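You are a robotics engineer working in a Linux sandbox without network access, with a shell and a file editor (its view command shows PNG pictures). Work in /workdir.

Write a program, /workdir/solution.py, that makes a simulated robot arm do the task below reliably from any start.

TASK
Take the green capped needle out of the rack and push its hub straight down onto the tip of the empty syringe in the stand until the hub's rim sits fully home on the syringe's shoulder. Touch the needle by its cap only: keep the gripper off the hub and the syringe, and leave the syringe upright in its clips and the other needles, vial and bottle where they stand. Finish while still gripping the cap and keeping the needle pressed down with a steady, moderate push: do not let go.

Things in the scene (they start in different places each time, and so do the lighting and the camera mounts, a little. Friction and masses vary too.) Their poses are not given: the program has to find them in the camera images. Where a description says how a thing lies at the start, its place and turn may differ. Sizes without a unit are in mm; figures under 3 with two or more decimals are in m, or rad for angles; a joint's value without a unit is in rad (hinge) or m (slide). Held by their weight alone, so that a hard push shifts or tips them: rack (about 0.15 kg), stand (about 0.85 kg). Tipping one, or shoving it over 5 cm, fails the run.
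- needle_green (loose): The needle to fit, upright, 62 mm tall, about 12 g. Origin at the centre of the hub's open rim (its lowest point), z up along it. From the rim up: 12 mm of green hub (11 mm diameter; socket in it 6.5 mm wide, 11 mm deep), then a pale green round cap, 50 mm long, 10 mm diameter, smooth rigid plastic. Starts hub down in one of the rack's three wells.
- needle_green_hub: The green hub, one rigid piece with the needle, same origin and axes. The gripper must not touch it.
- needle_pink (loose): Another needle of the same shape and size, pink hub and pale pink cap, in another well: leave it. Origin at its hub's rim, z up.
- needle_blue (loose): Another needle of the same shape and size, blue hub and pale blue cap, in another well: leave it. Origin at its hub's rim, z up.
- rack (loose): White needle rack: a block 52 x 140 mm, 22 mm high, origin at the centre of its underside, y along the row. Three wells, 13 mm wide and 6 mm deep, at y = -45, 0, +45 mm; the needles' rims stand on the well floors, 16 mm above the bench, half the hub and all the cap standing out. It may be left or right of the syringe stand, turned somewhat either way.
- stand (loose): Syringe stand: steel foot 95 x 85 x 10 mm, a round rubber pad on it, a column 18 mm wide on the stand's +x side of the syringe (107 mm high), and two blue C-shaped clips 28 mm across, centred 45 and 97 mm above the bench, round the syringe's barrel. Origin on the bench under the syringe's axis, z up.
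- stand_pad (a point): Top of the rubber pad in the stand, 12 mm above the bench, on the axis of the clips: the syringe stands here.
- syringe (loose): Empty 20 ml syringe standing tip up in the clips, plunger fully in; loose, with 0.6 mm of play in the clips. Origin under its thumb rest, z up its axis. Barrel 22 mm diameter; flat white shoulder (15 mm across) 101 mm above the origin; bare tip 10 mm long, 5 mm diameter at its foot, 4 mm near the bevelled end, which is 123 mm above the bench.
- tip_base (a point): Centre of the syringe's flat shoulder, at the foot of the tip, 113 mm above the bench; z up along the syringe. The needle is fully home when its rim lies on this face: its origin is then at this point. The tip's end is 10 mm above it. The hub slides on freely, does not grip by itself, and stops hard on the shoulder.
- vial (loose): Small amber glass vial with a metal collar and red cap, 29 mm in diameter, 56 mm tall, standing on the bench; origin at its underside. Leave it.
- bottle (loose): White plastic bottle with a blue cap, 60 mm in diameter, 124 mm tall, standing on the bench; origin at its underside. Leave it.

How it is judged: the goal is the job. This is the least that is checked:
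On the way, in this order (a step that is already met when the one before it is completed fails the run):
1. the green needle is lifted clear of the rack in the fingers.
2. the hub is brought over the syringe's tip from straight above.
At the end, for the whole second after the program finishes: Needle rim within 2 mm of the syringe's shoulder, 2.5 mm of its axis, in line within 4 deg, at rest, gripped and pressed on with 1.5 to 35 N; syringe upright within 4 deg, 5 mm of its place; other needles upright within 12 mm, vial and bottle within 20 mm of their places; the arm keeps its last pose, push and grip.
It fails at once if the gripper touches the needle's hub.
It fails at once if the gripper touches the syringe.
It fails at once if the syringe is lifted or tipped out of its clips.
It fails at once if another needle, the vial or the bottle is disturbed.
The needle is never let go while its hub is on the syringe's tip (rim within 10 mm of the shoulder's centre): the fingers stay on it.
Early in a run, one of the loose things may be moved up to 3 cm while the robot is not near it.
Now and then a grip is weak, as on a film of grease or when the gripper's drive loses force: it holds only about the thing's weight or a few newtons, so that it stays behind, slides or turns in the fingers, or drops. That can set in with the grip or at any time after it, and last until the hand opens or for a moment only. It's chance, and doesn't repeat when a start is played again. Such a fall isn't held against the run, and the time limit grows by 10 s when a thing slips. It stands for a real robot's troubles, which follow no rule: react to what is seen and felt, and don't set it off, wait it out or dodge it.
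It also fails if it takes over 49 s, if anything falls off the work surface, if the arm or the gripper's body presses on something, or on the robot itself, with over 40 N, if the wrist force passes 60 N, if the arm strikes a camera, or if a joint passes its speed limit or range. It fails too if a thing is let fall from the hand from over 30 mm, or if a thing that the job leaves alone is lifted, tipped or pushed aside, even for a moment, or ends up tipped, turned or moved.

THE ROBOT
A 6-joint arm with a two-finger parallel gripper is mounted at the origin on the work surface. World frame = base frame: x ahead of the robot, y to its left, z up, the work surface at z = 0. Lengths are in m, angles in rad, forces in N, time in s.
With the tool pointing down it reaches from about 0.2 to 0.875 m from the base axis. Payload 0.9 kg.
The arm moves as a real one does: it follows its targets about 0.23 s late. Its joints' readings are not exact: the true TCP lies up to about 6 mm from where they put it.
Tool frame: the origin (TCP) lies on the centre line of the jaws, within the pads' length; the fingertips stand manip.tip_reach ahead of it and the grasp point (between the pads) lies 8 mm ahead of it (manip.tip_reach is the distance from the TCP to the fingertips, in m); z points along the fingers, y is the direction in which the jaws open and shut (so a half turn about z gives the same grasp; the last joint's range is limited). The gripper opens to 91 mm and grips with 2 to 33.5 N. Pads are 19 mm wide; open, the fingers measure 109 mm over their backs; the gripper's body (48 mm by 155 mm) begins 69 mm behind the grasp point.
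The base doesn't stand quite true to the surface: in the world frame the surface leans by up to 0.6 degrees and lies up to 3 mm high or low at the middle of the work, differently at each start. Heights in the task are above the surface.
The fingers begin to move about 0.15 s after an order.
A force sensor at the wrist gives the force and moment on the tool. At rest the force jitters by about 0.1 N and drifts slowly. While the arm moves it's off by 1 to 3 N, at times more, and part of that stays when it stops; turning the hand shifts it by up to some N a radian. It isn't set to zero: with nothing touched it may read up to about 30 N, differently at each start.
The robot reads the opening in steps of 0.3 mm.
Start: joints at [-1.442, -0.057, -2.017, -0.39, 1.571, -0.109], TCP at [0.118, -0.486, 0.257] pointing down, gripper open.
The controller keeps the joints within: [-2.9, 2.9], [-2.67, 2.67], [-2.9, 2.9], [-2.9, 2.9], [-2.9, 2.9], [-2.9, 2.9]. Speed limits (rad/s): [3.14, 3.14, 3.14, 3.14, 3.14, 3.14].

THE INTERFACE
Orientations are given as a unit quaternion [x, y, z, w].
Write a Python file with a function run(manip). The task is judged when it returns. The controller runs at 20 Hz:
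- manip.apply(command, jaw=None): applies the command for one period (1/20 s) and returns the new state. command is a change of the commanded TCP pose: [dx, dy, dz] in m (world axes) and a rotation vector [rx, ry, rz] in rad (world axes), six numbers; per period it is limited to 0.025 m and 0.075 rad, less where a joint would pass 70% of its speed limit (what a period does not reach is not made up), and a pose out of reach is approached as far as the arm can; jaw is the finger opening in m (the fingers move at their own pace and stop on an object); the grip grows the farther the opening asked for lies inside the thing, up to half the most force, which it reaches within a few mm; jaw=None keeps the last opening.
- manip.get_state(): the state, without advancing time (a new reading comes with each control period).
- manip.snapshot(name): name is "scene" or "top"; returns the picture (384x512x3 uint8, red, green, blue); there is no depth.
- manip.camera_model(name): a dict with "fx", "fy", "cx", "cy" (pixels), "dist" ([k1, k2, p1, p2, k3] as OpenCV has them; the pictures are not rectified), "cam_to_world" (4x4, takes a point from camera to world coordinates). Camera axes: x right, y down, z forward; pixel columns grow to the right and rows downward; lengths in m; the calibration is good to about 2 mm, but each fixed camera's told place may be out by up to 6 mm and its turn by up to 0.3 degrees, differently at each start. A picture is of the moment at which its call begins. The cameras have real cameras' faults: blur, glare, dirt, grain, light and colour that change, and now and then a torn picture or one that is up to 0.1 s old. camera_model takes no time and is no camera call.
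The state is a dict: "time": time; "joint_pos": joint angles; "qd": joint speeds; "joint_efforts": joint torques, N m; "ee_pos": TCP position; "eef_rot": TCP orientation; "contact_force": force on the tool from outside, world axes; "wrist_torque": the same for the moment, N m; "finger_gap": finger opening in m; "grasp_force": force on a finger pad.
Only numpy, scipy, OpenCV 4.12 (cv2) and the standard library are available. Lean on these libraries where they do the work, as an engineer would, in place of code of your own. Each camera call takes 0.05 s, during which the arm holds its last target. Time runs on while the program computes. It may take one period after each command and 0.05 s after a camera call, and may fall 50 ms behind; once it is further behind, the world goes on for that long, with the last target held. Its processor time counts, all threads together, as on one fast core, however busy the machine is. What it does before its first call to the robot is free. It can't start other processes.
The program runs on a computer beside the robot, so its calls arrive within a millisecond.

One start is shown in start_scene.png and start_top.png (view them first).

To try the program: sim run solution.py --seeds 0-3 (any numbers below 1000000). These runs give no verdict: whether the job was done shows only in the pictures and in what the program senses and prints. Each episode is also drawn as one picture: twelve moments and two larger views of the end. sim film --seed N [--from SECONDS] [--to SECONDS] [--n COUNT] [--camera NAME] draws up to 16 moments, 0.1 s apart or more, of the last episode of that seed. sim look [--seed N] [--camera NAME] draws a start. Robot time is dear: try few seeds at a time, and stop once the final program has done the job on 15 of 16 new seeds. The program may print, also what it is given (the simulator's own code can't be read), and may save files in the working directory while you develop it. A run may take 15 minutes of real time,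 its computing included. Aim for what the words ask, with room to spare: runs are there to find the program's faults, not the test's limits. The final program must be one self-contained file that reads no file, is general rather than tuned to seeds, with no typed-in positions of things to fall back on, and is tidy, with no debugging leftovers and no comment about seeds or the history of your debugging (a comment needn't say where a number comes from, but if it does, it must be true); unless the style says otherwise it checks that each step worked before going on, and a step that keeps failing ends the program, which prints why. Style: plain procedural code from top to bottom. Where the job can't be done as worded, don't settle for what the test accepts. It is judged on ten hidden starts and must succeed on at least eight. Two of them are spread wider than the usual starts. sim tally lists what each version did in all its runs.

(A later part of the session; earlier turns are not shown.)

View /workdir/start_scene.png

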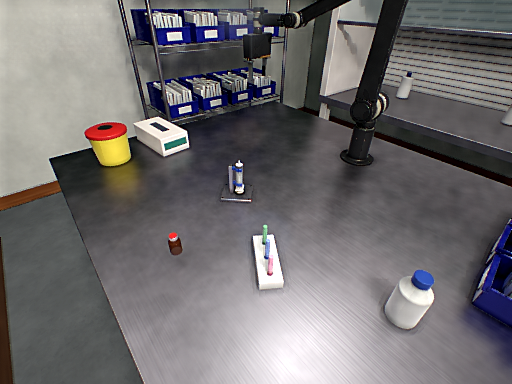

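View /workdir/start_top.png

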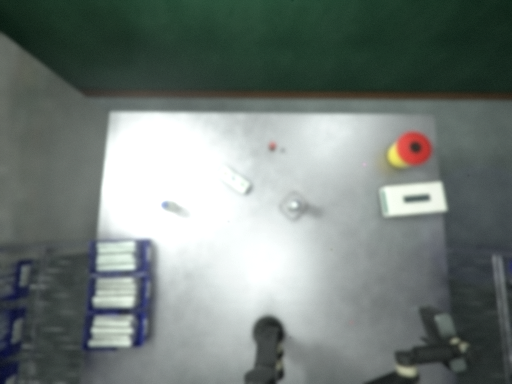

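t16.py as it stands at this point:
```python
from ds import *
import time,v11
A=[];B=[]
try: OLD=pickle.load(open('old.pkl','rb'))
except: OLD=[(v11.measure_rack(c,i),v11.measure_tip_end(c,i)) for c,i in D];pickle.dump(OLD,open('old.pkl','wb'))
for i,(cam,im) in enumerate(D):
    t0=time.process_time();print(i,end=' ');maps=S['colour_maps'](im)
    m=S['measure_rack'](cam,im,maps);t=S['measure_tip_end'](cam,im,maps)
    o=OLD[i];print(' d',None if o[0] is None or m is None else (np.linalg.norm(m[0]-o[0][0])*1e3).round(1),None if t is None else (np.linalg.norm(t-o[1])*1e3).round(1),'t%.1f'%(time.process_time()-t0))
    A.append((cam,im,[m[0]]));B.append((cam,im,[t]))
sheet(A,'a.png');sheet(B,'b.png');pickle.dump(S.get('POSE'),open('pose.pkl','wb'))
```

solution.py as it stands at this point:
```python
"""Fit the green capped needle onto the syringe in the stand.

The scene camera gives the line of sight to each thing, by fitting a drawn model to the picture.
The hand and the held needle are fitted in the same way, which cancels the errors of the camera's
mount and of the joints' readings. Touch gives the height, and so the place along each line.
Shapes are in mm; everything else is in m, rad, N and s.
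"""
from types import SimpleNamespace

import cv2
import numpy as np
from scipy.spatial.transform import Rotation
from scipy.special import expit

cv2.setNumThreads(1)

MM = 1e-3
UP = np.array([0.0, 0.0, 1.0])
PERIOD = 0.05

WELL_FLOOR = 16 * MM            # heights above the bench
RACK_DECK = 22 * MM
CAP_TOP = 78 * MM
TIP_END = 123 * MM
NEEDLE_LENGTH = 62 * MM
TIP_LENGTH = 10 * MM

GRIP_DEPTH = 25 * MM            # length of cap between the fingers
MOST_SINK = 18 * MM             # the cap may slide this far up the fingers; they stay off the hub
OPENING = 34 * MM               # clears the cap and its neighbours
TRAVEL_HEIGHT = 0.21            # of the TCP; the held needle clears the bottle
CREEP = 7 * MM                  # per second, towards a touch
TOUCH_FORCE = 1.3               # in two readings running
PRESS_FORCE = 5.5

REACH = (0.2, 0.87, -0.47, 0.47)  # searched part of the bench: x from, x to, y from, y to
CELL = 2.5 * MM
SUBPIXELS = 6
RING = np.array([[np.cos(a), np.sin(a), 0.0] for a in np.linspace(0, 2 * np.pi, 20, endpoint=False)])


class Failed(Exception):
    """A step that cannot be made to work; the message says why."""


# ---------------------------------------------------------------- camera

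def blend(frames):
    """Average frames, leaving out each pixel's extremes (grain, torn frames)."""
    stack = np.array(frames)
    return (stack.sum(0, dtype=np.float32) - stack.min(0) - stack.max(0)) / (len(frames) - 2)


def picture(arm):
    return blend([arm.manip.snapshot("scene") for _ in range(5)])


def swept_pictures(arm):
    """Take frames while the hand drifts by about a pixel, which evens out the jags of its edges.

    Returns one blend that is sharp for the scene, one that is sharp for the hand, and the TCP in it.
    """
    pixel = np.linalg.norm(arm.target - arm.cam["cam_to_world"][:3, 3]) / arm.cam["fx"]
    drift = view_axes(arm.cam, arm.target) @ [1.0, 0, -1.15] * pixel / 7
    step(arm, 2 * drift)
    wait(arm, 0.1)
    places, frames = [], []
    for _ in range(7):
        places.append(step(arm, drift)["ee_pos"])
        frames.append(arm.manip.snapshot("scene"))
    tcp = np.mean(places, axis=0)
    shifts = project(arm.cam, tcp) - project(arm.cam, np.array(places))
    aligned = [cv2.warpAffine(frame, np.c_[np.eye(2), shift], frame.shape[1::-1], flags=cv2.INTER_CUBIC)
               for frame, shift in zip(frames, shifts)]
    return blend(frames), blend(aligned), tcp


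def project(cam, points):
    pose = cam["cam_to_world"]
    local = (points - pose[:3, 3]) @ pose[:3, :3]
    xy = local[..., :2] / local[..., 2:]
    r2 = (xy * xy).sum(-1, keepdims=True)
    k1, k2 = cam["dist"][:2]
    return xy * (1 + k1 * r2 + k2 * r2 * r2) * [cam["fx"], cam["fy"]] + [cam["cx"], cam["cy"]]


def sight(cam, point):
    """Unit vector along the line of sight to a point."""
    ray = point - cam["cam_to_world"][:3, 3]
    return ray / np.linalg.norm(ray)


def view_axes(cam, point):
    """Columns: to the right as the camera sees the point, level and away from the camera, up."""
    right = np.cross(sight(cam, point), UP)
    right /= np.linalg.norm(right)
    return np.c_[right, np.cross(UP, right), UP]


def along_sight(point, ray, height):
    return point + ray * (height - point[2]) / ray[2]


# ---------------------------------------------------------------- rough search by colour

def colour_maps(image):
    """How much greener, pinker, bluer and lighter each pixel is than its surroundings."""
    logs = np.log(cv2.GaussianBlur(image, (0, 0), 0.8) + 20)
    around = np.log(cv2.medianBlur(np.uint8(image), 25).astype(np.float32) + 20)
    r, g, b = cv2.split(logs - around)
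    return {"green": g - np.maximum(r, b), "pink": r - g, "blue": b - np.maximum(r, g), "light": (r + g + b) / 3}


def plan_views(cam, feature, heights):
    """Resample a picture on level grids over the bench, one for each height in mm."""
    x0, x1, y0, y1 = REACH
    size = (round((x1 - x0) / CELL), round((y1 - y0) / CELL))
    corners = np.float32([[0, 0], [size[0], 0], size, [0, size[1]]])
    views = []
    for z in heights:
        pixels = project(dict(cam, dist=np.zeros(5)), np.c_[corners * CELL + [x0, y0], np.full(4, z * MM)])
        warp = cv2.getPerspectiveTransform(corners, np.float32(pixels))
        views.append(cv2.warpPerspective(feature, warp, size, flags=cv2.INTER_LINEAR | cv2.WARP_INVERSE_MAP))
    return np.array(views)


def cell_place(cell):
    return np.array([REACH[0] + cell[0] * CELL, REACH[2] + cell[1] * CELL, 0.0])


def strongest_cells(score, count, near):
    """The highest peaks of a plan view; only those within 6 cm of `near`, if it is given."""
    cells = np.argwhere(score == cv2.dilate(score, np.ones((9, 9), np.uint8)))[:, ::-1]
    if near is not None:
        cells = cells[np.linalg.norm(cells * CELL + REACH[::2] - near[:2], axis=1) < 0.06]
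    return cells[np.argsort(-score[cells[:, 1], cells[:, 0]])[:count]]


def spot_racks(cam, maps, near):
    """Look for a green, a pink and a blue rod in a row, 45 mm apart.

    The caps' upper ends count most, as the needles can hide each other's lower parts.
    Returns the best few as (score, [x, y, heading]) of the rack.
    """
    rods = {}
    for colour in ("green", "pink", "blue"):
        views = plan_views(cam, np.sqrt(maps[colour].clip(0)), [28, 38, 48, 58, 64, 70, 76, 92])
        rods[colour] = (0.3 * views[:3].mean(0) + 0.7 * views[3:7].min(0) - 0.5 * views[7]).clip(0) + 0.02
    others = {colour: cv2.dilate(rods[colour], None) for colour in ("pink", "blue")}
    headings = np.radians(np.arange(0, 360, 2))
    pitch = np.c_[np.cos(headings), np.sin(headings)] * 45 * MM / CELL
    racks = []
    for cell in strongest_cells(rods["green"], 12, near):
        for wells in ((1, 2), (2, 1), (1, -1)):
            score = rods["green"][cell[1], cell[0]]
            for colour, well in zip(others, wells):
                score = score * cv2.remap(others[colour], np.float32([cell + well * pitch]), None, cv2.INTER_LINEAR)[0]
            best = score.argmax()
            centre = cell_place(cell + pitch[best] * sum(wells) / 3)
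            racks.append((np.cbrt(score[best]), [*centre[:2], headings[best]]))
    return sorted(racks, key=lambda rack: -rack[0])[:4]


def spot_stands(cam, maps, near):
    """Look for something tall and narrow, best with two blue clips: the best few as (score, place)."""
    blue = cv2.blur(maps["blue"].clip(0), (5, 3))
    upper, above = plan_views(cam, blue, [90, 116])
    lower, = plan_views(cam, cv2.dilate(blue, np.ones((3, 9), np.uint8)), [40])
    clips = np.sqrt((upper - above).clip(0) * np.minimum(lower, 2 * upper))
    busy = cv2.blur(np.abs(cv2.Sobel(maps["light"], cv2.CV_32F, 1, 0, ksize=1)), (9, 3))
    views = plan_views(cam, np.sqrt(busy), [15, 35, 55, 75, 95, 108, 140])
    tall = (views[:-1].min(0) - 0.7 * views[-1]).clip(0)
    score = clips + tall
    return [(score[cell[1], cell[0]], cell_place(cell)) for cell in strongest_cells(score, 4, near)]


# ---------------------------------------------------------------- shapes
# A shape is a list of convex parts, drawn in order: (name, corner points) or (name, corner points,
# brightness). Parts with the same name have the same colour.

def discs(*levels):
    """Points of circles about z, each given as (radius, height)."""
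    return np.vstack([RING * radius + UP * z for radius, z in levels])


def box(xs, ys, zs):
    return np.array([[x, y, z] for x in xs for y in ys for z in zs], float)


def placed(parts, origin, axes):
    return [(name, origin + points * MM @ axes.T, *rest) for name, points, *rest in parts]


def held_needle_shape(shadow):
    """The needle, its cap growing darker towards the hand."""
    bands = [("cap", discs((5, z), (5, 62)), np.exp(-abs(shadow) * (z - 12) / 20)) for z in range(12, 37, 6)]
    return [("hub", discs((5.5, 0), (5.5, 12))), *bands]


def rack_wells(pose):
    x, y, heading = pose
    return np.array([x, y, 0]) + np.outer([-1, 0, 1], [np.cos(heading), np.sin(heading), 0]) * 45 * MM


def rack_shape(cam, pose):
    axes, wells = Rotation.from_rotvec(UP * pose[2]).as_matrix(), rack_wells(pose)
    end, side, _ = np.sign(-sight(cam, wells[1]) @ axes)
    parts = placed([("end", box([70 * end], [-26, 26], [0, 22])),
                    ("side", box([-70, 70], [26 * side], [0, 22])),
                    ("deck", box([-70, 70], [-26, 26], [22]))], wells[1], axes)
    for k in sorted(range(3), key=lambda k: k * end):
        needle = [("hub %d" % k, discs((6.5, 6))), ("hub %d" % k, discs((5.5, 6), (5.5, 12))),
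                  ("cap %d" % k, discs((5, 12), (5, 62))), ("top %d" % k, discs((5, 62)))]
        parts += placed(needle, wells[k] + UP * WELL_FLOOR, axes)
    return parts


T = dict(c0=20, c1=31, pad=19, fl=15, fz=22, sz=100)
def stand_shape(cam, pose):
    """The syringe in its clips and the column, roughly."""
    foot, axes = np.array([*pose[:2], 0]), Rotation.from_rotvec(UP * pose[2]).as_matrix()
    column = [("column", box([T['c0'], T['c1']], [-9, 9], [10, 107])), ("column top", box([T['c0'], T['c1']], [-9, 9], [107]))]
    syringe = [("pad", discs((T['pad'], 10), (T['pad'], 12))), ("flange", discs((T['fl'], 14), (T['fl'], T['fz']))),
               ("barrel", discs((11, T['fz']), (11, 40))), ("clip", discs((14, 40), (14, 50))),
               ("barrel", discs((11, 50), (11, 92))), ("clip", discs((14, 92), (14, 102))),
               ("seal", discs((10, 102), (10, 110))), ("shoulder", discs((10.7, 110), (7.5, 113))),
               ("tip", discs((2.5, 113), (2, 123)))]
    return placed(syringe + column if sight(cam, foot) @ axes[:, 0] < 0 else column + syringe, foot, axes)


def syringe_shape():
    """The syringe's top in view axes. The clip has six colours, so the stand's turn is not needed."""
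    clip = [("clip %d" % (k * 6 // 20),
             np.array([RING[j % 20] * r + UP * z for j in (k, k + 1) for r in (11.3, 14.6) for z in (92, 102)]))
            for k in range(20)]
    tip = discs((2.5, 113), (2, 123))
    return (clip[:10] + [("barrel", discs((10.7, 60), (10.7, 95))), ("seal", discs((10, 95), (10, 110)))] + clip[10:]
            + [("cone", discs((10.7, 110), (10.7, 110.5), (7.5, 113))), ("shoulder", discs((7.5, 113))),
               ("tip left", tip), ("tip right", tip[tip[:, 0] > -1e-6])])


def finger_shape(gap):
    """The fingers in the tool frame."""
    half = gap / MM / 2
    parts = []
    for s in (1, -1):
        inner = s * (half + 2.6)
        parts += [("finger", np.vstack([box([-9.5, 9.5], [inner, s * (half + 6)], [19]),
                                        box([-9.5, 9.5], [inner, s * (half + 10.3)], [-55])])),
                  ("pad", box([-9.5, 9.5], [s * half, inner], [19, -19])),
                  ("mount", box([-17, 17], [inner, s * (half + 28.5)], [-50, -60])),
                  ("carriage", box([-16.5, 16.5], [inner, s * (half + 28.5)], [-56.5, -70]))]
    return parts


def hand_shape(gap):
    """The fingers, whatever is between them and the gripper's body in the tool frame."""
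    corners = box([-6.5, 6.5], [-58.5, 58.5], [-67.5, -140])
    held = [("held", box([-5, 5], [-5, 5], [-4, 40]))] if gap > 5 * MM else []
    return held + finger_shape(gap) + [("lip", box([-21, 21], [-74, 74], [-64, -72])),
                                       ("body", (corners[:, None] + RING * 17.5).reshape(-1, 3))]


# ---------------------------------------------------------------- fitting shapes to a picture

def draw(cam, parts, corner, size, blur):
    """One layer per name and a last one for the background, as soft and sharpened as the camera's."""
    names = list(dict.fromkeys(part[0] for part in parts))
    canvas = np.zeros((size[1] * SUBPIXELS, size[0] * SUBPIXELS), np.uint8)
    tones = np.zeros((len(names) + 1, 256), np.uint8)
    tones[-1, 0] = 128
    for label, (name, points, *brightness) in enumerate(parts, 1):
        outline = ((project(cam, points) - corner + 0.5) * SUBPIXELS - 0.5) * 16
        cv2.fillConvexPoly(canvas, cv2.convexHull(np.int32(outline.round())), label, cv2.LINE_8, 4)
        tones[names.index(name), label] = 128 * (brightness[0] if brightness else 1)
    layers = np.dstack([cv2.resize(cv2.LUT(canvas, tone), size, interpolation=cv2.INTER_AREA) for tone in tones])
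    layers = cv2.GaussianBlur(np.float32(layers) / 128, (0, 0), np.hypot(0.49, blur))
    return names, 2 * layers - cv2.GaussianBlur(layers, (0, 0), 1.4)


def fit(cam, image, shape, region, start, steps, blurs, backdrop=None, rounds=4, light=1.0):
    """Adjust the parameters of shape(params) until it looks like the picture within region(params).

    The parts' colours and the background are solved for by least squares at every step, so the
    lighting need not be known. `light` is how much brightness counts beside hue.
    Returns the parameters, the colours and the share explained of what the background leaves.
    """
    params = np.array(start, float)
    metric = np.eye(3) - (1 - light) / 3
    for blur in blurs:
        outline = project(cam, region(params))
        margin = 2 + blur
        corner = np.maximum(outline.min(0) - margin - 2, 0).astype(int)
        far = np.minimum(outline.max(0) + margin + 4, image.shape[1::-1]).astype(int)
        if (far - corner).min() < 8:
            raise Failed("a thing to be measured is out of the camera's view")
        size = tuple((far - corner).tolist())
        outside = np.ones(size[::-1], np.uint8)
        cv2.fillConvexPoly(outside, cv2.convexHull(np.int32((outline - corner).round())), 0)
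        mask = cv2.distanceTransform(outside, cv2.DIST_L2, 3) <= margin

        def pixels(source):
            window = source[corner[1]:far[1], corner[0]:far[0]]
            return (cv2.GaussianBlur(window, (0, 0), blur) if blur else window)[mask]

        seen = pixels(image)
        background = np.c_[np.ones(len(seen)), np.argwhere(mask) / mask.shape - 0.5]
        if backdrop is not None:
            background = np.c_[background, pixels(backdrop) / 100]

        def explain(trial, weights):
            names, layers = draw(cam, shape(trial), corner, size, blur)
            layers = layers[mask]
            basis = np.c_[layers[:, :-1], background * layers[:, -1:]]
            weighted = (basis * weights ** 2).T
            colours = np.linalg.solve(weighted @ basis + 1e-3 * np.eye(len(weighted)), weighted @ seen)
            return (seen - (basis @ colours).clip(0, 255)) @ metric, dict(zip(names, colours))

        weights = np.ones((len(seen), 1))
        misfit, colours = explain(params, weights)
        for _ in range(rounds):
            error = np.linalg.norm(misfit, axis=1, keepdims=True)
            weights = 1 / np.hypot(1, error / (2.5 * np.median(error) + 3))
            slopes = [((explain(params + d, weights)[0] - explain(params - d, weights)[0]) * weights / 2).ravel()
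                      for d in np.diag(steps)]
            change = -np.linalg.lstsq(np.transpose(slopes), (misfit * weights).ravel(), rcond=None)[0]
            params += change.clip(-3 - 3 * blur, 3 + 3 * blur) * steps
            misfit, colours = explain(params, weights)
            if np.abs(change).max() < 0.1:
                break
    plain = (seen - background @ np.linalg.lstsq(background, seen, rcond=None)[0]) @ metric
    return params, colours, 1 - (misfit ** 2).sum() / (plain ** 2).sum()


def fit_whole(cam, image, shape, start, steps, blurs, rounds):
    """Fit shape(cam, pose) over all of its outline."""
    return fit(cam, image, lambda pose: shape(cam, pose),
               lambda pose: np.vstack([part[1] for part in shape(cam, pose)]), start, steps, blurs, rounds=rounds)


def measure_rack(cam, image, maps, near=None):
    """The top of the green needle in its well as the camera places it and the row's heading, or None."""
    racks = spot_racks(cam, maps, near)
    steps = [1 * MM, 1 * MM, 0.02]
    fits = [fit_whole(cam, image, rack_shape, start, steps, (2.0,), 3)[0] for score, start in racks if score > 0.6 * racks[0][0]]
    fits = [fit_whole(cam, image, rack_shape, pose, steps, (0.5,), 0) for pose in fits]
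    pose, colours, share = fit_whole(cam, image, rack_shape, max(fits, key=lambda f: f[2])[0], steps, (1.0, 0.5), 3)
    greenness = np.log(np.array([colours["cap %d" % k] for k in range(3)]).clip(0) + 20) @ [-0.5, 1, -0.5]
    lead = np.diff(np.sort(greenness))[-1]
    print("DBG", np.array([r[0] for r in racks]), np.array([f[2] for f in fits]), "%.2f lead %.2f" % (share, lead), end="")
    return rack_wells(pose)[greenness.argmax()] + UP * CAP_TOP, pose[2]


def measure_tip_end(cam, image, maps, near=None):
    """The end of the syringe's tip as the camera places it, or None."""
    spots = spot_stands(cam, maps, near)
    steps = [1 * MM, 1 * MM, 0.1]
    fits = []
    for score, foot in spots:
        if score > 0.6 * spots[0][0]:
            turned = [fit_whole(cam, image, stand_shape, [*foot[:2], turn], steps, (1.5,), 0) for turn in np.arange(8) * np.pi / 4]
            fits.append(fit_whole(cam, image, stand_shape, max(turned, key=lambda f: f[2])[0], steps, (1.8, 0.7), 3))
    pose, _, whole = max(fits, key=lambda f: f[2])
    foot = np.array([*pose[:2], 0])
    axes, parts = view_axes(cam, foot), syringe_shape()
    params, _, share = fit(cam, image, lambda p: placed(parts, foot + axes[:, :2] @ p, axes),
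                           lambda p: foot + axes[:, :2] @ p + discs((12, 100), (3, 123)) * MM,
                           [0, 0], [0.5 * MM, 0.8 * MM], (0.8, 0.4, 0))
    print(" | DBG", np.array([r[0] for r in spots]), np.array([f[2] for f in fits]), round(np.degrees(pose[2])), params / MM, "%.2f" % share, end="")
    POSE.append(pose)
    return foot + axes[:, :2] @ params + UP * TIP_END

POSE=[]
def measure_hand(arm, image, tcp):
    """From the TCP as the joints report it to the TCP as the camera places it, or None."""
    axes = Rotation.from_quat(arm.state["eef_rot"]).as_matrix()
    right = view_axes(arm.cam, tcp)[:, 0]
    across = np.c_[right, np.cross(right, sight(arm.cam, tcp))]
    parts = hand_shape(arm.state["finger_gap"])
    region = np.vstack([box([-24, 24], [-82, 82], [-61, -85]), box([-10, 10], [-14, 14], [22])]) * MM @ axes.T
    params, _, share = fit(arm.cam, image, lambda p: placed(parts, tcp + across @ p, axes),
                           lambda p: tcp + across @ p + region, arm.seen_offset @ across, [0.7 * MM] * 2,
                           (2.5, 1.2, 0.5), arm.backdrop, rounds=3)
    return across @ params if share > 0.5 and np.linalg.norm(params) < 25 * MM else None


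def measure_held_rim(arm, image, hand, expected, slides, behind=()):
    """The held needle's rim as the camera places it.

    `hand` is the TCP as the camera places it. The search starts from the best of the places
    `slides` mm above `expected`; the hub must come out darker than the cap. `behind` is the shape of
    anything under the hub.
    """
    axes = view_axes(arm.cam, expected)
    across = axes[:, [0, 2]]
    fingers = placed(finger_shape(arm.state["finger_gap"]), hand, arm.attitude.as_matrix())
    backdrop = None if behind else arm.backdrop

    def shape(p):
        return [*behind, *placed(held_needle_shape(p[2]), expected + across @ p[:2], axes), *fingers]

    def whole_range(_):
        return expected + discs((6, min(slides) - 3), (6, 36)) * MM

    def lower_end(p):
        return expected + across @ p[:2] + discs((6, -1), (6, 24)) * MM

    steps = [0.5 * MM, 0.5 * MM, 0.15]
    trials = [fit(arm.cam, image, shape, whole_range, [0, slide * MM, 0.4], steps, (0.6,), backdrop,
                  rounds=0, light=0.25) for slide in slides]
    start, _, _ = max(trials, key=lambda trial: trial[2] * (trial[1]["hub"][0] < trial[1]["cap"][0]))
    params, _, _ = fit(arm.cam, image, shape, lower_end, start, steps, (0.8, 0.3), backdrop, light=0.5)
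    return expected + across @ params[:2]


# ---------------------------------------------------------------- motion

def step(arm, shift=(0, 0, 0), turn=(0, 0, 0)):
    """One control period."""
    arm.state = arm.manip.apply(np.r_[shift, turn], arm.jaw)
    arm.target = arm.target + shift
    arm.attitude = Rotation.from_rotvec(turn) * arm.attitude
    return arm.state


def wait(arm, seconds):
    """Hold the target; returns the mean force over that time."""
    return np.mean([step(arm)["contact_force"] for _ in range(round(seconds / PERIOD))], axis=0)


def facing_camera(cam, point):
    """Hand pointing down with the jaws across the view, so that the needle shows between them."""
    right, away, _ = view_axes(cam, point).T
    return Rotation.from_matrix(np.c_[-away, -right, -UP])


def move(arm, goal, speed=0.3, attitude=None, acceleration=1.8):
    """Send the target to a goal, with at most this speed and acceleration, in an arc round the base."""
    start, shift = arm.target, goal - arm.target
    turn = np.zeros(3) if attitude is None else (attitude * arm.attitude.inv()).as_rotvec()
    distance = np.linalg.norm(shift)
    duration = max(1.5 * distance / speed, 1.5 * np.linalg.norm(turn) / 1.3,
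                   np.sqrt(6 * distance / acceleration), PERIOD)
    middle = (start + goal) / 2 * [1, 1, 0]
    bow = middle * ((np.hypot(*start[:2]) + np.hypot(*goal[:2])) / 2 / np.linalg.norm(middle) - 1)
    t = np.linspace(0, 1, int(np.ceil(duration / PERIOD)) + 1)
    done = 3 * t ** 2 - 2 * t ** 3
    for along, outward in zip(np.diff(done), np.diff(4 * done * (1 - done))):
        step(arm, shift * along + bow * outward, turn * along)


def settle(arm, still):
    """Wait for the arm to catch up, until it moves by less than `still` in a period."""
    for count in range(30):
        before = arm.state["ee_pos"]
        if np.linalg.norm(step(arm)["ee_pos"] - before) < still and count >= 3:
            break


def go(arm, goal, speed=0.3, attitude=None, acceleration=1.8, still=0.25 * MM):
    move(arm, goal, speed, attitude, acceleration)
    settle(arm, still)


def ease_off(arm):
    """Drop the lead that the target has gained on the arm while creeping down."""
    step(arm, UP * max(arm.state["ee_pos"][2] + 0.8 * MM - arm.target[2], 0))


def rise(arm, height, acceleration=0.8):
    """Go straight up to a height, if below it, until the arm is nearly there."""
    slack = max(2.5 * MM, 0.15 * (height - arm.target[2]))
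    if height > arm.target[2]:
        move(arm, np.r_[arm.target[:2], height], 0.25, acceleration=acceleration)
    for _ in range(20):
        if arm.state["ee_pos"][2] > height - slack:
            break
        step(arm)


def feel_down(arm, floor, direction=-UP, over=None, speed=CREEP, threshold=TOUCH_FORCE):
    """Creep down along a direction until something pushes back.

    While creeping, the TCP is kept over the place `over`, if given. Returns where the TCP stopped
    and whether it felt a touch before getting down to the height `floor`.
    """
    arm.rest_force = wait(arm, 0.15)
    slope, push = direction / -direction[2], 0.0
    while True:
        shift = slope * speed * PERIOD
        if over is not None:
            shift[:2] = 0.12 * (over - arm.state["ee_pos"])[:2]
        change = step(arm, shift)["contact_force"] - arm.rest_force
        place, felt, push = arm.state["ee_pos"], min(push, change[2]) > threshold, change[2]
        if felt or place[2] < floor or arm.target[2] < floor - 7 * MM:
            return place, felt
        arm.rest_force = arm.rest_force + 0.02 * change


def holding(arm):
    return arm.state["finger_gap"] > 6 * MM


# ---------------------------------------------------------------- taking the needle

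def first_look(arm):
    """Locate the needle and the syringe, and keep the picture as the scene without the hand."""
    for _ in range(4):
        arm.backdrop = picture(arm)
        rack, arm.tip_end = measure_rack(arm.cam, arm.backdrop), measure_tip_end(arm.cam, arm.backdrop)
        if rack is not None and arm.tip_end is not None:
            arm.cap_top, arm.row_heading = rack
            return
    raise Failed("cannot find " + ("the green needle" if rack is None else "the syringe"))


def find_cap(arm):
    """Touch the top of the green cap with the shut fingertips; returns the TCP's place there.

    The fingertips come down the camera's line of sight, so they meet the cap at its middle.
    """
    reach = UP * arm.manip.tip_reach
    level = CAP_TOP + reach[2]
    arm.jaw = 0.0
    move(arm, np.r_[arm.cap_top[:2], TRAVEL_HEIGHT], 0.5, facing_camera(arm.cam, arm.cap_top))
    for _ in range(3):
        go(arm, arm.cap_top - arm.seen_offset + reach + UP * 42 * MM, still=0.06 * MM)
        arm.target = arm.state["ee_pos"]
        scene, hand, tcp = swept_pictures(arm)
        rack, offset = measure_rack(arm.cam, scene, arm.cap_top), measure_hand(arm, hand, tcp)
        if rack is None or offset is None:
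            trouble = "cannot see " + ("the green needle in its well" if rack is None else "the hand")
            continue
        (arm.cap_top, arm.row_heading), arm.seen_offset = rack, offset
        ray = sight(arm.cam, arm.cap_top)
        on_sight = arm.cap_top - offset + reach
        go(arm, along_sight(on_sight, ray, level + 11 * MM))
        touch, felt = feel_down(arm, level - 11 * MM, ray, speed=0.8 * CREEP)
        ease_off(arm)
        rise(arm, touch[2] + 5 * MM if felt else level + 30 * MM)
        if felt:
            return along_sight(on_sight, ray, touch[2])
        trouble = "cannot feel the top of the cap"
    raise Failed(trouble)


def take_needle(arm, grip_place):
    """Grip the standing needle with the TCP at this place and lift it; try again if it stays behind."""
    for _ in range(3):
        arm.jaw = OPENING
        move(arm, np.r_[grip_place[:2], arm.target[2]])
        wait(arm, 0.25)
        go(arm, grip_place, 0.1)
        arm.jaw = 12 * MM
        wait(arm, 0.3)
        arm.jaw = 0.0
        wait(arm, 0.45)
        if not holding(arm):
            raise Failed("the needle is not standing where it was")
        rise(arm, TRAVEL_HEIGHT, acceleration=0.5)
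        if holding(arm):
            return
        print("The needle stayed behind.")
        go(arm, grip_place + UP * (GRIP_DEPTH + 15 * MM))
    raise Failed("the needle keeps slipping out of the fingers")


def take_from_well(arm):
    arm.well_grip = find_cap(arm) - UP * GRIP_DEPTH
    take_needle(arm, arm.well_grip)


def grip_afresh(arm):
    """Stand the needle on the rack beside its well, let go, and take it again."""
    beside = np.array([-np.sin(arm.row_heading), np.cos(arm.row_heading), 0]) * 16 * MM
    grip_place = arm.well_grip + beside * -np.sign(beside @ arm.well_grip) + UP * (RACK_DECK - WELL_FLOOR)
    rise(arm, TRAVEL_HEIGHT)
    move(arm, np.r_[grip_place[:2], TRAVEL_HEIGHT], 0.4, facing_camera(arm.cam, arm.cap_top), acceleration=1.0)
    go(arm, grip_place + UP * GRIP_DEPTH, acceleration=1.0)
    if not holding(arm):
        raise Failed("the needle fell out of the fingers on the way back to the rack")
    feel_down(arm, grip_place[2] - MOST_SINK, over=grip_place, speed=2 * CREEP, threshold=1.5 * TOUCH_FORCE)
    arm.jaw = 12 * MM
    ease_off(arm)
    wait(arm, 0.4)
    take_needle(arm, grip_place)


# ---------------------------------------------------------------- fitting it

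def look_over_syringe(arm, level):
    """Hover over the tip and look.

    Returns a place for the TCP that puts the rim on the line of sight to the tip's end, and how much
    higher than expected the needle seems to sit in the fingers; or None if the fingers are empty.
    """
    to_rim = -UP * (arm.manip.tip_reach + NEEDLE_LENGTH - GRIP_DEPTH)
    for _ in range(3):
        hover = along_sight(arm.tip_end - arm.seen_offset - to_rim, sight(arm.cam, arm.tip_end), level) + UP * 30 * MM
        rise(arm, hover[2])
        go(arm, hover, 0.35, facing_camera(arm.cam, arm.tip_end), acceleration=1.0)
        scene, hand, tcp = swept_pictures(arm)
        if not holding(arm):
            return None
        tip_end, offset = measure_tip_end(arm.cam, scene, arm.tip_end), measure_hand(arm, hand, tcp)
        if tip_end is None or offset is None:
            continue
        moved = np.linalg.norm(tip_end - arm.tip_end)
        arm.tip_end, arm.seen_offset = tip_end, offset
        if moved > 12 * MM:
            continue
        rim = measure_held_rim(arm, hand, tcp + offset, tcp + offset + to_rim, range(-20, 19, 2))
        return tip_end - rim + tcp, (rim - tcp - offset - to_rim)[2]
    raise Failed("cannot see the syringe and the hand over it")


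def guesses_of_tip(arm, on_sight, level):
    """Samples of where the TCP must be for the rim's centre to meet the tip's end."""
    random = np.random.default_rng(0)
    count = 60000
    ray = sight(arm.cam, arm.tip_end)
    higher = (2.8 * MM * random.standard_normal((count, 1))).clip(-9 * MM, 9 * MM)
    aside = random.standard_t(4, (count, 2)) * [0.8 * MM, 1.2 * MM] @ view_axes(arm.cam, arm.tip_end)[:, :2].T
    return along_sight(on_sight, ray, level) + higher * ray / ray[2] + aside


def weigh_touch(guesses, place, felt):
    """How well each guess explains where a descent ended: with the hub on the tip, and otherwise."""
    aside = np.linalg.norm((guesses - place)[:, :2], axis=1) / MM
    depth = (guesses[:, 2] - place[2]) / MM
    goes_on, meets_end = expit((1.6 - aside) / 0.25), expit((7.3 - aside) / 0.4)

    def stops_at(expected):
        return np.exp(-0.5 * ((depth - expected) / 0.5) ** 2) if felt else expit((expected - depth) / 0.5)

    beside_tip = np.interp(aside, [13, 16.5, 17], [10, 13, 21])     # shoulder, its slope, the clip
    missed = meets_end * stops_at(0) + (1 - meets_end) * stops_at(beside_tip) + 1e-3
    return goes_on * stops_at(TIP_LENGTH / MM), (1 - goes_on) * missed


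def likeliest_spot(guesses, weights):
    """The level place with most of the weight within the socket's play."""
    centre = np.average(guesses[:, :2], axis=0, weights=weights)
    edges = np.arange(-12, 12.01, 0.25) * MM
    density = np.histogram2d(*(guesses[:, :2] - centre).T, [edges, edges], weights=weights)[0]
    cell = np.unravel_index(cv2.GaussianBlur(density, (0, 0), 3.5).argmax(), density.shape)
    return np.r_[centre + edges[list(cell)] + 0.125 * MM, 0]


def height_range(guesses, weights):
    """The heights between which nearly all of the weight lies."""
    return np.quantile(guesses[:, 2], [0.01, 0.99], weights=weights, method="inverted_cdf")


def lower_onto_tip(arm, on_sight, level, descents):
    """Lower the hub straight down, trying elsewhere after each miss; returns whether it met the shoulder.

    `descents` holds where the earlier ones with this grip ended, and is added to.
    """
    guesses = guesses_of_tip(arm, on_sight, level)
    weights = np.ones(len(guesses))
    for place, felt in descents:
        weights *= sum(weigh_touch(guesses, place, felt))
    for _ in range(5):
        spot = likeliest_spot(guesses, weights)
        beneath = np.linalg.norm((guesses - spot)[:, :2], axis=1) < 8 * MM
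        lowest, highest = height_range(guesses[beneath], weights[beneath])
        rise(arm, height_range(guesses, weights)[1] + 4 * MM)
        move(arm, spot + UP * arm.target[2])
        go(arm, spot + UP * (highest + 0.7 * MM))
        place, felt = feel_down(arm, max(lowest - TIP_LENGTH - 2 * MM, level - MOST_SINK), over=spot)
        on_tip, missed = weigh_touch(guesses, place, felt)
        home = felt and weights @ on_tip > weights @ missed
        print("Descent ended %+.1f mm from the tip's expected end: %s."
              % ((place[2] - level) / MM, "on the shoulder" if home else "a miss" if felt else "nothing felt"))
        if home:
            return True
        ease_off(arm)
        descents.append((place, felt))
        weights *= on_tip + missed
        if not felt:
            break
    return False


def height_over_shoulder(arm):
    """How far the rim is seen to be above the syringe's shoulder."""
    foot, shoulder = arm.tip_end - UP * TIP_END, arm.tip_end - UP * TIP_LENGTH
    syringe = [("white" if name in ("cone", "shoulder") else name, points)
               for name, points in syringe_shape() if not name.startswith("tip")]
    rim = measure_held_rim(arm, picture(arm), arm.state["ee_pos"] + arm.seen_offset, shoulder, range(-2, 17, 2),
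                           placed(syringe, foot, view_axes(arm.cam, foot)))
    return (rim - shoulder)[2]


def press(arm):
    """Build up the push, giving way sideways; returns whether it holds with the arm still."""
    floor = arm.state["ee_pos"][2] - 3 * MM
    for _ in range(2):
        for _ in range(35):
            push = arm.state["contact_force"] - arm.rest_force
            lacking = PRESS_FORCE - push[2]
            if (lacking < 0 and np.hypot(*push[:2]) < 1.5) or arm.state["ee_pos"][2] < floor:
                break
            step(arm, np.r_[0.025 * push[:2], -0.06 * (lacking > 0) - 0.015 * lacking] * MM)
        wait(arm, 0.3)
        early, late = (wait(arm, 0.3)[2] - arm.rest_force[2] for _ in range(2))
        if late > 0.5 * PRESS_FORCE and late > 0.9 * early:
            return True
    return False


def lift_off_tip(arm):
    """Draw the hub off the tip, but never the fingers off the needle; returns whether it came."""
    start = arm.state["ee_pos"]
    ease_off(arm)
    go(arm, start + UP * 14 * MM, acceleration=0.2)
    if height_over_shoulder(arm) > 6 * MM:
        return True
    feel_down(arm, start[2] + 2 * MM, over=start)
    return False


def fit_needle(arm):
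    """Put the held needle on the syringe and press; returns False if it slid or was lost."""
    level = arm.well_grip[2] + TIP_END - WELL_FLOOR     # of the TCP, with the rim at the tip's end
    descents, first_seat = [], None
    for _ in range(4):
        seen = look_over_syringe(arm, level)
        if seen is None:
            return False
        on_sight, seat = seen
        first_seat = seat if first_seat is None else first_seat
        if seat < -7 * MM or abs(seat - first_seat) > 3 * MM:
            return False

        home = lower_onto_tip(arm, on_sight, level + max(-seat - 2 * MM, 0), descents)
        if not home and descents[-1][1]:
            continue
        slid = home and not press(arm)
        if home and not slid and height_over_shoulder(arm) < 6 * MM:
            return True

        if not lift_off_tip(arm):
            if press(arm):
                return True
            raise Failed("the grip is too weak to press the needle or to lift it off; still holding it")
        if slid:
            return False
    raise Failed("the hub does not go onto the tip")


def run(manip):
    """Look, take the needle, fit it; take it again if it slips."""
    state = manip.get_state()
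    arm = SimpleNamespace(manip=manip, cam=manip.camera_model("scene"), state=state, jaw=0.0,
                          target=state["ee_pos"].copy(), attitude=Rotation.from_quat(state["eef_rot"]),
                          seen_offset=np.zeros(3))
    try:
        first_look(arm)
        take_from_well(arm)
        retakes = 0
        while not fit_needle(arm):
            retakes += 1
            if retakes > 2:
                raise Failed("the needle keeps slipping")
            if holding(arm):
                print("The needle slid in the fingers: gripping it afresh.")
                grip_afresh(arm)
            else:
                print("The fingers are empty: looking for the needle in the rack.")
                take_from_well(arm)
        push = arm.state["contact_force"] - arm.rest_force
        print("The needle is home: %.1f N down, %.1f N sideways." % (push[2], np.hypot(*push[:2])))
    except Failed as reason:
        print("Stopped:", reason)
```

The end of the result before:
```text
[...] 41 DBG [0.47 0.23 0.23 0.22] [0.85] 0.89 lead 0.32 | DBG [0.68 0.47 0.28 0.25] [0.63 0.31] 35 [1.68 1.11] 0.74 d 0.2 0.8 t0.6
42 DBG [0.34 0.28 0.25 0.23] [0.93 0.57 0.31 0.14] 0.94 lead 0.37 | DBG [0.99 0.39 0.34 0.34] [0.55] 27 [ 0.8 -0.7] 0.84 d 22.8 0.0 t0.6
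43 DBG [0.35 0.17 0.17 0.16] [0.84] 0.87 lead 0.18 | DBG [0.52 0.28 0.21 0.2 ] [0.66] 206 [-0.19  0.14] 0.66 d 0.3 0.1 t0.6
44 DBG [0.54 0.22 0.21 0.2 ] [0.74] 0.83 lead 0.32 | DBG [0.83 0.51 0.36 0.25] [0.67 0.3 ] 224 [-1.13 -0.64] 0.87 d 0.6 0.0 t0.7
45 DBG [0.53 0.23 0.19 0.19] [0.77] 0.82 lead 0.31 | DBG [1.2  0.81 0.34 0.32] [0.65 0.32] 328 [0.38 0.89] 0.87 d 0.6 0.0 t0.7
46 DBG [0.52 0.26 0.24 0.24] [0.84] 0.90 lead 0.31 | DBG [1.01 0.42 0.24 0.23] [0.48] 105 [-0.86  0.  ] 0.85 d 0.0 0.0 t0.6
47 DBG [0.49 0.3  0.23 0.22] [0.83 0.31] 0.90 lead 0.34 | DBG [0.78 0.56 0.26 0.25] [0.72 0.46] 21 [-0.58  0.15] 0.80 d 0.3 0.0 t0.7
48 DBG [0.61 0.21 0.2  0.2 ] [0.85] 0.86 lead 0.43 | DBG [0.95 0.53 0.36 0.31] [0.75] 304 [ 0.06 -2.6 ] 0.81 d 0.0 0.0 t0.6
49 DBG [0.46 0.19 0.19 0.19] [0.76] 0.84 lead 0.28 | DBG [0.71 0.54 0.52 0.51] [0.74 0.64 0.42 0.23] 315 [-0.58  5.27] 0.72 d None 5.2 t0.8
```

```bash
cd /workdir; python3 - <<'E'
s=open('solution.py').read()
def sub(a,b):
    global s
    assert s.count(a)==1,a
    s=s.replace(a,b)
def between(a,b,new):
    global s
    i=s.index(a);j=s.index(b,i) if b else len(s)
    s=s[:i]+new+s[j:]
between("T = dict(c0","def syringe_shape","")
sub('''np.sqrt(maps[colour].clip(0)), [28''','''np.sqrt(maps[colour].clip(0) + 0.15 * thin), [28''')
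sub('''    rods = {}
''','''    rods = {}
    thin = cv2.morphologyEx(maps["light"], cv2.MORPH_BLACKHAT, np.ones((1, 7), np.uint8))
''')
sub("[:4]\n","[:5]\n")
between("        outline = project(cam, region(params))","        def pixels",'''        corner, size, mask, background = window(cam, image, region(params), 2 + blur)

''')
sub('''            window = source[corner[1]:far[1], corner[0]:far[0]]
            return (cv2.GaussianBlur(window, (0, 0), blur) if blur else window)[mask]
''','''            patch = source[corner[1]:, corner[0]:][:size[1], :size[0]]
            return (cv2.GaussianBlur(patch, (0, 0), blur) if blur else patch)[mask]
''')
sub("        background = np.c_[np.ones(len(seen)), np.argwhere(mask) / mask.shape - 0.5]\n","")
sub("def fit(cam",'''def window(cam, image, points, margin):
    """The box round some points in the picture, the mask of their outline and a sloping background."""
    outline = project(cam, points)
    corner = np.maximum(outline.min(0) - margin - 2, 0).astype(int)
    size = tuple((np.minimum(outline.max(0) + margin + 4, image.shape[1::-1]).astype(int) - corner).tolist())
    if min(size) < 8:
        raise Failed("a thing to be measured is out of the camera's view")
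    outside = np.ones(size[::-1], np.uint8)
    cv2.fillConvexPoly(outside, cv2.convexHull(np.int32((outline - corner).round())), 0)
    mask = cv2.distanceTransform(outside, cv2.DIST_L2, 3) <= margin
    return corner, size, mask, np.c_[np.ones(mask.sum()), np.argwhere(mask) / mask.shape - 0.5]


def scan(cam, image, parts, region, reach):
    """Slide a shape over the picture by up to `reach` whole pixels each way.

    Returns, for every position, the level shift of the shape, its colours and the share explained.
    """
    corner, size, mask, background = window(cam, image, region, 2.5)
    names, layers = draw(cam, parts, corner, size, 0.7)
    basis = np.c_[layers[mask][:, :-1], background * layers[mask][:, -1:]]
    wide = np.add(size, 2 * reach)
    patch = cv2.GaussianBlur(cv2.getRectSubPix(image, wide.tolist(), corner + np.subtract(size, 1) / 2), (0, 0), 0.7)
    seen = sliding_window_view(patch, mask.shape, (0, 1))[..., mask].reshape(-1, len(basis)).T

    def solve(columns):
        colours = np.linalg.solve(columns.T @ columns + 1e-3 * np.eye(columns.shape[1]), columns.T @ seen)
        return colours.reshape(len(colours), -1, 3), ((seen - columns @ colours) ** 2).sum(0).reshape(-1, 3).sum(1)

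    (colours, misfit), (_, plain) = solve(basis), solve(background)
    middle = region.mean(0)
    per_metre = (project(cam, middle + np.eye(2, 3) * MM) - project(cam, middle)) / MM
    pixels = np.argwhere(np.ones((2 * reach + 1,) * 2))[:, ::-1] - reach
    return pixels @ np.linalg.inv(per_metre), dict(zip(names, colours)), 1 - misfit / (plain + 1)


def fit(cam''')
sub("import numpy as np\n","import numpy as np\nfrom numpy.lib.stride_tricks import sliding_window_view\n")
between("def fit_whole","def measure_hand",'''def measure_rack(cam, image, maps, near=None):
    """The top of the green needle in its well as the camera places it and the row's heading, or None."""
    def shape(pose):
        return rack_shape(cam, pose)

    def region(pose):
        return np.vstack([points for _, points in shape(pose)])

    starts = []
    for score, pose in spot_racks(cam, maps, near):
        shifts, _, shares = scan(cam, image, shape(pose), region(pose), 4)
        starts.append((score * shares.max(), pose + np.r_[shifts[shares.argmax()], 0]))
    best = max(score for score, _ in starts)
    fits = [fit(cam, image, shape, region, pose, [0.7 * MM, 0.7 * MM, 0.015], (1.2, 0.5), rounds=3)
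            for score, pose in starts if score > 0.7 * best]
    pose, colours, share = max(fits, key=lambda found: found[2])
    greenness = np.log(np.array([colours["cap %d" % k] for k in range(3)]).clip(0) + 20) @ [-0.5, 1, -0.5]
    lead = np.diff(np.sort(greenness))[-1]
    print("DBG", np.array([r[0] for r in starts]), np.array([f[2] for f in fits]), "%.2f lead %.2f" % (share, lead), end="")
    return rack_wells(pose)[greenness.argmax()] + UP * CAP_TOP, pose[2]


def measure_tip_end(cam, image, maps, near=None):
    """The end of the syringe's tip as the camera places it, or None."""
    parts = syringe_shape()

    def shape(place):
        return placed(parts, np.r_[place, 0], view_axes(cam, np.r_[place, 0]))

    def region(place):
        return np.r_[place, 0] + discs((12, 100), (3, 123)) * MM

    starts = []
    for score, foot in spot_stands(cam, maps, near):
        shifts, colours, shares = scan(cam, image, shape(foot[:2]), region(foot[:2]), 7)
        shares *= colours["seal"].sum(1) < 0.85 * np.minimum(colours["shoulder"].sum(1), colours["cone"].sum(1))
        starts.append((score * shares.max() ** 2, foot[:2] + shifts[shares.argmax()], shares.max()))
    score, start, _ = max(starts, key=lambda start: start[0])
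    place, _, share = fit(cam, image, shape, region, start, [0.6 * MM] * 2, (0.6, 0))
    print(" | DBG", np.array([r[0] for r in starts]), np.array([r[2] for r in starts]), (place - start) / MM, "%.2f" % share, end="")
    return np.r_[place, TIP_END]


''')
open('solution.py','w').write(s)
E
export OMP_NUM_THREADS=1 OPENBLAS_NUM_THREADS=1; python3 t16.py
```

```text
0 DBG [0.52 0.16 0.08 0.07 0.12] [0.9] 0.90 lead 0.38 | DBG [0.96 0.28 0.13 0.06] [0.9  0.67 0.62 0.41] [-0.21 -0.05] 0.84 d 0.5 0.0 t0.3
1 DBG [0.56 0.13 0.31 0.23 0.08] [0.92] 0.92 lead 0.35 | DBG [0.62 0.32 0.2  0.21] [0.9  0.75 0.65 0.74] [2.49 1.11] 0.89 d 0.1 0.2 t0.5
2 DBG [0.58 0.31 0.36 0.26 0.23] [0.81] 0.81 lead 0.39 | DBG [0.61 0.31 0.31 0.15] [0.79 0.66 0.81 0.57] [ 1.4  -2.06] 0.63 d 0.2 2.9 t0.5
3 DBG [0.44 0.3  0.1  0.07 0.11] [0.88] 0.88 lead 0.29 | DBG [0.61 0.16 0.16 0.16] [0.9  0.59 0.63 0.64] [-0.39  1.44] 0.84 d 0.1 0.2 t0.4
4 DBG [ 0.43  0.14  0.05 -0.03  0.05] [0.92] 0.92 lead 0.32 | DBG [0.77 0.01 0.   0.06] [0.88 0.15 0.   0.41] [0.01 0.81] 0.80 d 0.1 0.0 t0.4
5 DBG [0.42 0.14 0.06 0.19 0.03] [0.84] 0.84 lead 0.32 | DBG [0.76 0.   0.   0.07] [0.92 0.   0.   0.49] [ 0.89 -1.24] 0.90 d 0.2 0.1 t0.4
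6 DBG [0.19 0.04 0.04 0.08 0.08] [0.95] 0.95 lead 0.17 | DBG [0.77 0.   0.   0.01] [0.93 0.   0.   0.17] [ 0.85 -0.7 ] 0.85 d 0.1 0.2 t0.4
7 DBG [0.53 0.38 0.36 0.31 0.15] [0.87 0.87] 0.87 lead 0.29 | DBG [0.63 0.21 0.19 0.16] [0.94 0.66 0.67 0.7 ] [1.1 0.9] 0.87 d 0.0 0.2 t0.6
8 DBG [0.5  0.38 0.38 0.32 0.3 ] [0.88 0.88 0.88] 0.88 lead 0.23 | DBG [0.69 0.23 0.21 0.2 ] [0.92 0.78 0.8  0.8 ] [0.93 2.61] 0.89 d 0.0 0.1 t0.8
9 DBG [0.54 0.27 0.19 0.05 0.06] [0.81] 0.81 lead 0.45 | DBG [0.74 0.32 0.12 0.23] [0.9  0.72 0.57 0.84] [0.77 1.58] 0.75 d 0.0 0.2 t0.5
10 DBG [0.5  0.15 0.13 0.16 0.15] [0.91] 0.91 lead 0.39 | DBG [0.62 0.27 0.   0.04] [0.95 0.76 0.   0.33] [-0.66 -0.73] 0.95 d 0.0 0.1 t0.4
11 DBG [0.47 0.15 0.07 0.07 0.06] [0.9] 0.90 lead 0.34 | DBG [0.49 0.   0.   0.11] [0.87 0.   0.   0.68] [ 0.59 -0.02] 0.84 d 0.2 0.0 t0.4
12 DBG [0.51 0.43 0.43 0.39 0.35] [0.86 0.86 0.86 0.86] 0.86 lead 0.21 | DBG [0.69 0.   0.38 0.31] [0.81 0.   0.86 0.8 ] [1.75 2.48] 0.60 d None 0.4 t0.7
13 DBG [0.33 0.16 0.04 0.06 0.05] [0.64] 0.64 lead 0.30 | DBG [0.55 0.   0.   0.11] [0.88 0.   0.   0.62] [ 0.52 -0.99] 0.83 d 0.4 0.2 t0.5
14 DBG [0.44 0.18 0.12 0.09 0.12] [0.86] 0.86 lead 0.41 | DBG [0.83 0.26 0.16 0.17] [0.93 0.57 0.64 0.72] [2.5  0.42] 0.94 d 0.1 0.3 t0.4
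15 DBG [0.41 0.06 0.14 0.12 0.19] [0.84] 0.84 lead 0.38 | DBG [0.92 0.   0.   0.11] [ 0.96 -0.    0.    0.57] [1.51 1.88] 0.94 d 0.1 0.1 t0.5
16 DBG [0.43 0.08 0.09 0.04 0.03] [0.8] 0.80 lead 0.36 | DBG [0.   0.16 0.28 0.26] [0.   0.56 0.91 0.87] [-0.46 -1.14] 0.79 d 0.9 0.2 t0.5
17 DBG [0.54 0.23 0.05 0.12 0.17] [0.88] 0.88 lead 0.39 | DBG [0.64 0.31 0.   0.17] [0.86 0.73 0.   0.77] [1.16 1.22] 0.69 d 0.0 0.4 t0.4
18 DBG [0.33 0.22 0.09 0.08 0.08] [0.94] 0.94 lead 0.30 | DBG [0.15 0.38 0.22 0.12] [0.53 0.9  0.74 0.56] [1.69 1.03] 0.89 d 0.0 0.1 t0.2
19 DBG [0.46 0.23 0.21 0.04 0.05] [0.74] 0.74 lead 0.41 | DBG [1.01 0.11 0.1  0.1 ] [0.94 0.47 0.63 0.63] [-0.37 -0.25] 0.89 d 0.3 0.1 t0.6
20 DBG [0.63 0.12 0.04 0.23 0.05] [0.94] 0.94 lead 0.43 | DBG [0.68 0.35 0.08 0.22] [0.88 0.87 0.49 0.79] [0.26 3.  ] 0.73 d 0.0 0.3 t0.4
21 DBG [0.25 0.06 0.05 0.07 0.04] [0.95] 0.95 lead 0.18 | DBG [0.26 0.   0.18 0.17] [0.71 0.   0.74 0.74] [-2.14 -2.23] 0.52 d 0.1 58.3 t0.4
22 DBG [0.5  0.25 0.25 0.06 0.06] [0.86] 0.86 lead 0.42 | DBG [0.64 0.3  0.1  0.11] [0.75 0.63 0.5  0.54] [0.67 1.94] 0.61 d 0.1 9.8 t0.3
23 DBG [0.25 0.07 0.02 0.14 0.12] [0.86] 0.86 lead 0.31 | DBG [0.68 0.   0.11 0.03] [ 0.88 -0.    0.7   0.41] [0.28 1.02] 0.77 d 0.3 0.3 t0.5
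24 DBG [0.49 0.06 0.27 0.15 0.2 ] [0.84] 0.84 lead 0.36 | DBG [0.78 0.09 0.   0.19] [ 0.91  0.48 -0.    0.83] [ 0.64 -0.6 ] 0.87 d 0.0 0.1 t0.5
25 DBG [0.43 0.08 0.09 0.04 0.04] [0.83] 0.83 lead 0.33 | DBG [0.7  0.   0.16 0.  ] [ 0.97 -0.    0.61 -0.  ] [0.06 0.54] 0.92 d 0.1 0.1 t0.3
26 DBG [0.48 0.34 0.31 0.13 0.27] [0.81 0.81] 0.81 lead 0.31 | DBG [0.79 0.5  0.4  0.26] [0.93 0.81 0.85 0.72] [ 0.33 -0.13] 0.84 d 0.0 0.4 t0.6
27 DBG [0.53 0.28 0.11 0.13 0.21] [0.87] 0.87 lead 0.40 | DBG [0.87 0.37 0.31 0.13] [0.95 0.72 0.76 0.66] [1.25 0.33] 0.88 d 0.1 0.4 t0.3
28 DBG [0.51 0.31 0.27 0.13 0.14] [0.83] 0.83 lead 0.30 | DBG [0.27 0.07 0.24 0.18] [0.81 0.44 0.8  0.77] [-0.86  0.53] 0.67 d 0.7 525.0 t0.4
29 DBG [0.42 0.11 0.19 0.11 0.07] [0.91] 0.91 lead 0.36 | DBG [0.76 0.21 0.03 0.11] [0.89 0.64 0.3  0.6 ] [-0.31 -1.63] 0.91 d 0.3 0.0 t0.3
30 DBG [0.37 0.03 0.06 0.05 0.04] [0.9] 0.90 lead 0.29 | DBG [0.58 0.   0.   0.  ] [ 0.9  0.   0.  -0. ] [1.03 3.3 ] 0.83 d 0.1 1.0 t0.4
31 DBG [0.58 0.4  0.38 0.28 0.31] [0.85] 0.85 lead 0.35 | DBG [0.67 0.23 0.12 0.22] [0.91 0.71 0.57 0.79] [0.41 3.12] 0.90 d 0.1 0.1 t0.4
32 DBG [0.47 0.03 0.21 0.03 0.04] [0.91] 0.91 lead 0.36 | DBG [0.34 0.22 0.1  0.04] [0.74 0.59 0.54 0.37] [-0.33  0.06] 0.67 d 0.1 0.6 t0.4
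33 DBG [0.54 0.15 0.18 0.09 0.11] [0.92] 0.92 lead 0.40 | DBG [0.79 0.19 0.21 0.14] [0.93 0.65 0.7  0.62] [2.75 2.88] 0.93 d 0.1 0.1 t0.4
34 DBG [0.24 0.07 0.09 0.05 0.1 ] [0.95] 0.95 lead 0.31 | DBG [0.72 0.12 0.   0.  ] [0.92 0.5  0.   0.  ] [-0.13 -0.87] 0.88 d 0.3 0.1 t0.3
35 DBG [0.23 0.08 0.07 0.06 0.03] [0.84] 0.84 lead 0.19 | DBG [0.41 0.37 0.   0.21] [0.71 0.68 0.   0.77] [2.02 0.55] 0.58 d 8.6 0.1 t0.3
36 DBG [0.53 0.15 0.27 0.05 0.25] [0.9] 0.90 lead 0.42 | DBG [0.85 0.26 0.09 0.  ] [0.87 0.58 0.51 0.  ] [-2.13 -0.12] 0.88 d 0.2 0.1 t0.4
37 DBG [0.44 0.12 0.08 0.03 0.05] [0.88] 0.88 lead 0.37 | DBG [0.34 0.24 0.   0.  ] [0.88 0.77 0.   0.  ] [ 0.34 -1.08] 0.73 d 0.1 13.9 t0.3
38 DBG [0.49 0.19 0.28 0.18 0.16] [0.91] 0.91 lead 0.33 | DBG [0.7  0.26 0.09 0.12] [0.9  0.67 0.48 0.57] [-0.22 -0.36] 0.85 d 0.1 0.0 t0.2
39 DBG [0.4  0.1  0.09 0.07 0.22] [0.8] 0.80 lead 0.37 | DBG [0.87 0.   0.2  0.  ] [ 0.92  0.    0.7  -0.  ] [-1.46 -0.85] 0.91 d 0.1 0.0 t0.3
40 DBG [0.34 0.06 0.06 0.11 0.09] [0.91] 0.91 lead 0.27 | DBG [0.63 0.18 0.08 0.05] [0.92 0.76 0.56 0.45] [3.08 1.21] 0.92 d 0.0 0.0 t0.4
41 DBG [0.43 0.12 0.21 0.05 0.06] [0.89] 0.89 lead 0.32 | DBG [0.46 0.21 0.   0.18] [0.83 0.67 0.   0.85] [-0.73 -1.78] 0.73 d 0.2 1.6 t0.3
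42 DBG [0.34 0.12 0.11 0.05 0.06] [0.94] 0.94 lead 0.37 | DBG [0.74 0.   0.18 0.19] [ 0.86 -0.    0.73  0.74] [0.81 2.15] 0.83 d 22.9 0.0 t0.3
43 DBG [0.28 0.11 0.02 0.02 0.05] [0.87] 0.87 lead 0.18 | DBG [0.3  0.   0.   0.13] [0.76 0.   0.   0.81] [3.5  5.32] 0.61 d 0.2 0.8 t0.4
44 DBG [0.46 0.12 0.12 0.08 0.05] [0.83] 0.83 lead 0.32 | DBG [0.67 0.   0.   0.05] [0.9  0.   0.   0.46] [1.24 3.12] 0.88 d 0.1 0.1 t0.5
45 DBG [0.49 0.3  0.25 0.09 0.24] [0.83] 0.83 lead 0.31 | DBG [0.98 0.31 0.14 0.  ] [ 0.91  0.62  0.63 -0.  ] [-0.9   1.09] 0.87 d 0.1 0.0 t0.4
46 DBG [0.48 0.12 0.21 0.1  0.07] [0.9] 0.90 lead 0.31 | DBG [0.76 0.   0.07 0.  ] [0.87 0.   0.55 0.  ] [ 0.15 -0.83] 0.84 d 0.2 0.1 t0.4
47 DBG [0.44 0.12 0.1  0.07 0.09] [0.9] 0.90 lead 0.34 | DBG [0.57 0.   0.07 0.  ] [ 0.85  0.    0.53 -0.  ] [-1.03 -1.2 ] 0.80 d 0.1 0.0 t0.3
48 DBG [0.56 0.06 0.16 0.1  0.07] [0.86] 0.86 lead 0.43 | DBG [0.74 0.   0.   0.25] [0.88 0.   0.   0.89] [ 0.3  -1.08] 0.81 d 0.0 0.6 t0.3
49 DBG [0.41 0.31 0.3  0.16 0.2 ] [0.84 0.84 0.83] 0.84 lead 0.28 | DBG [0.55 0.33 0.23 0.  ] [0.88 0.78 0.66 0.  ] [3.61 2.54] 0.79 d None 0.8 t0.5
```

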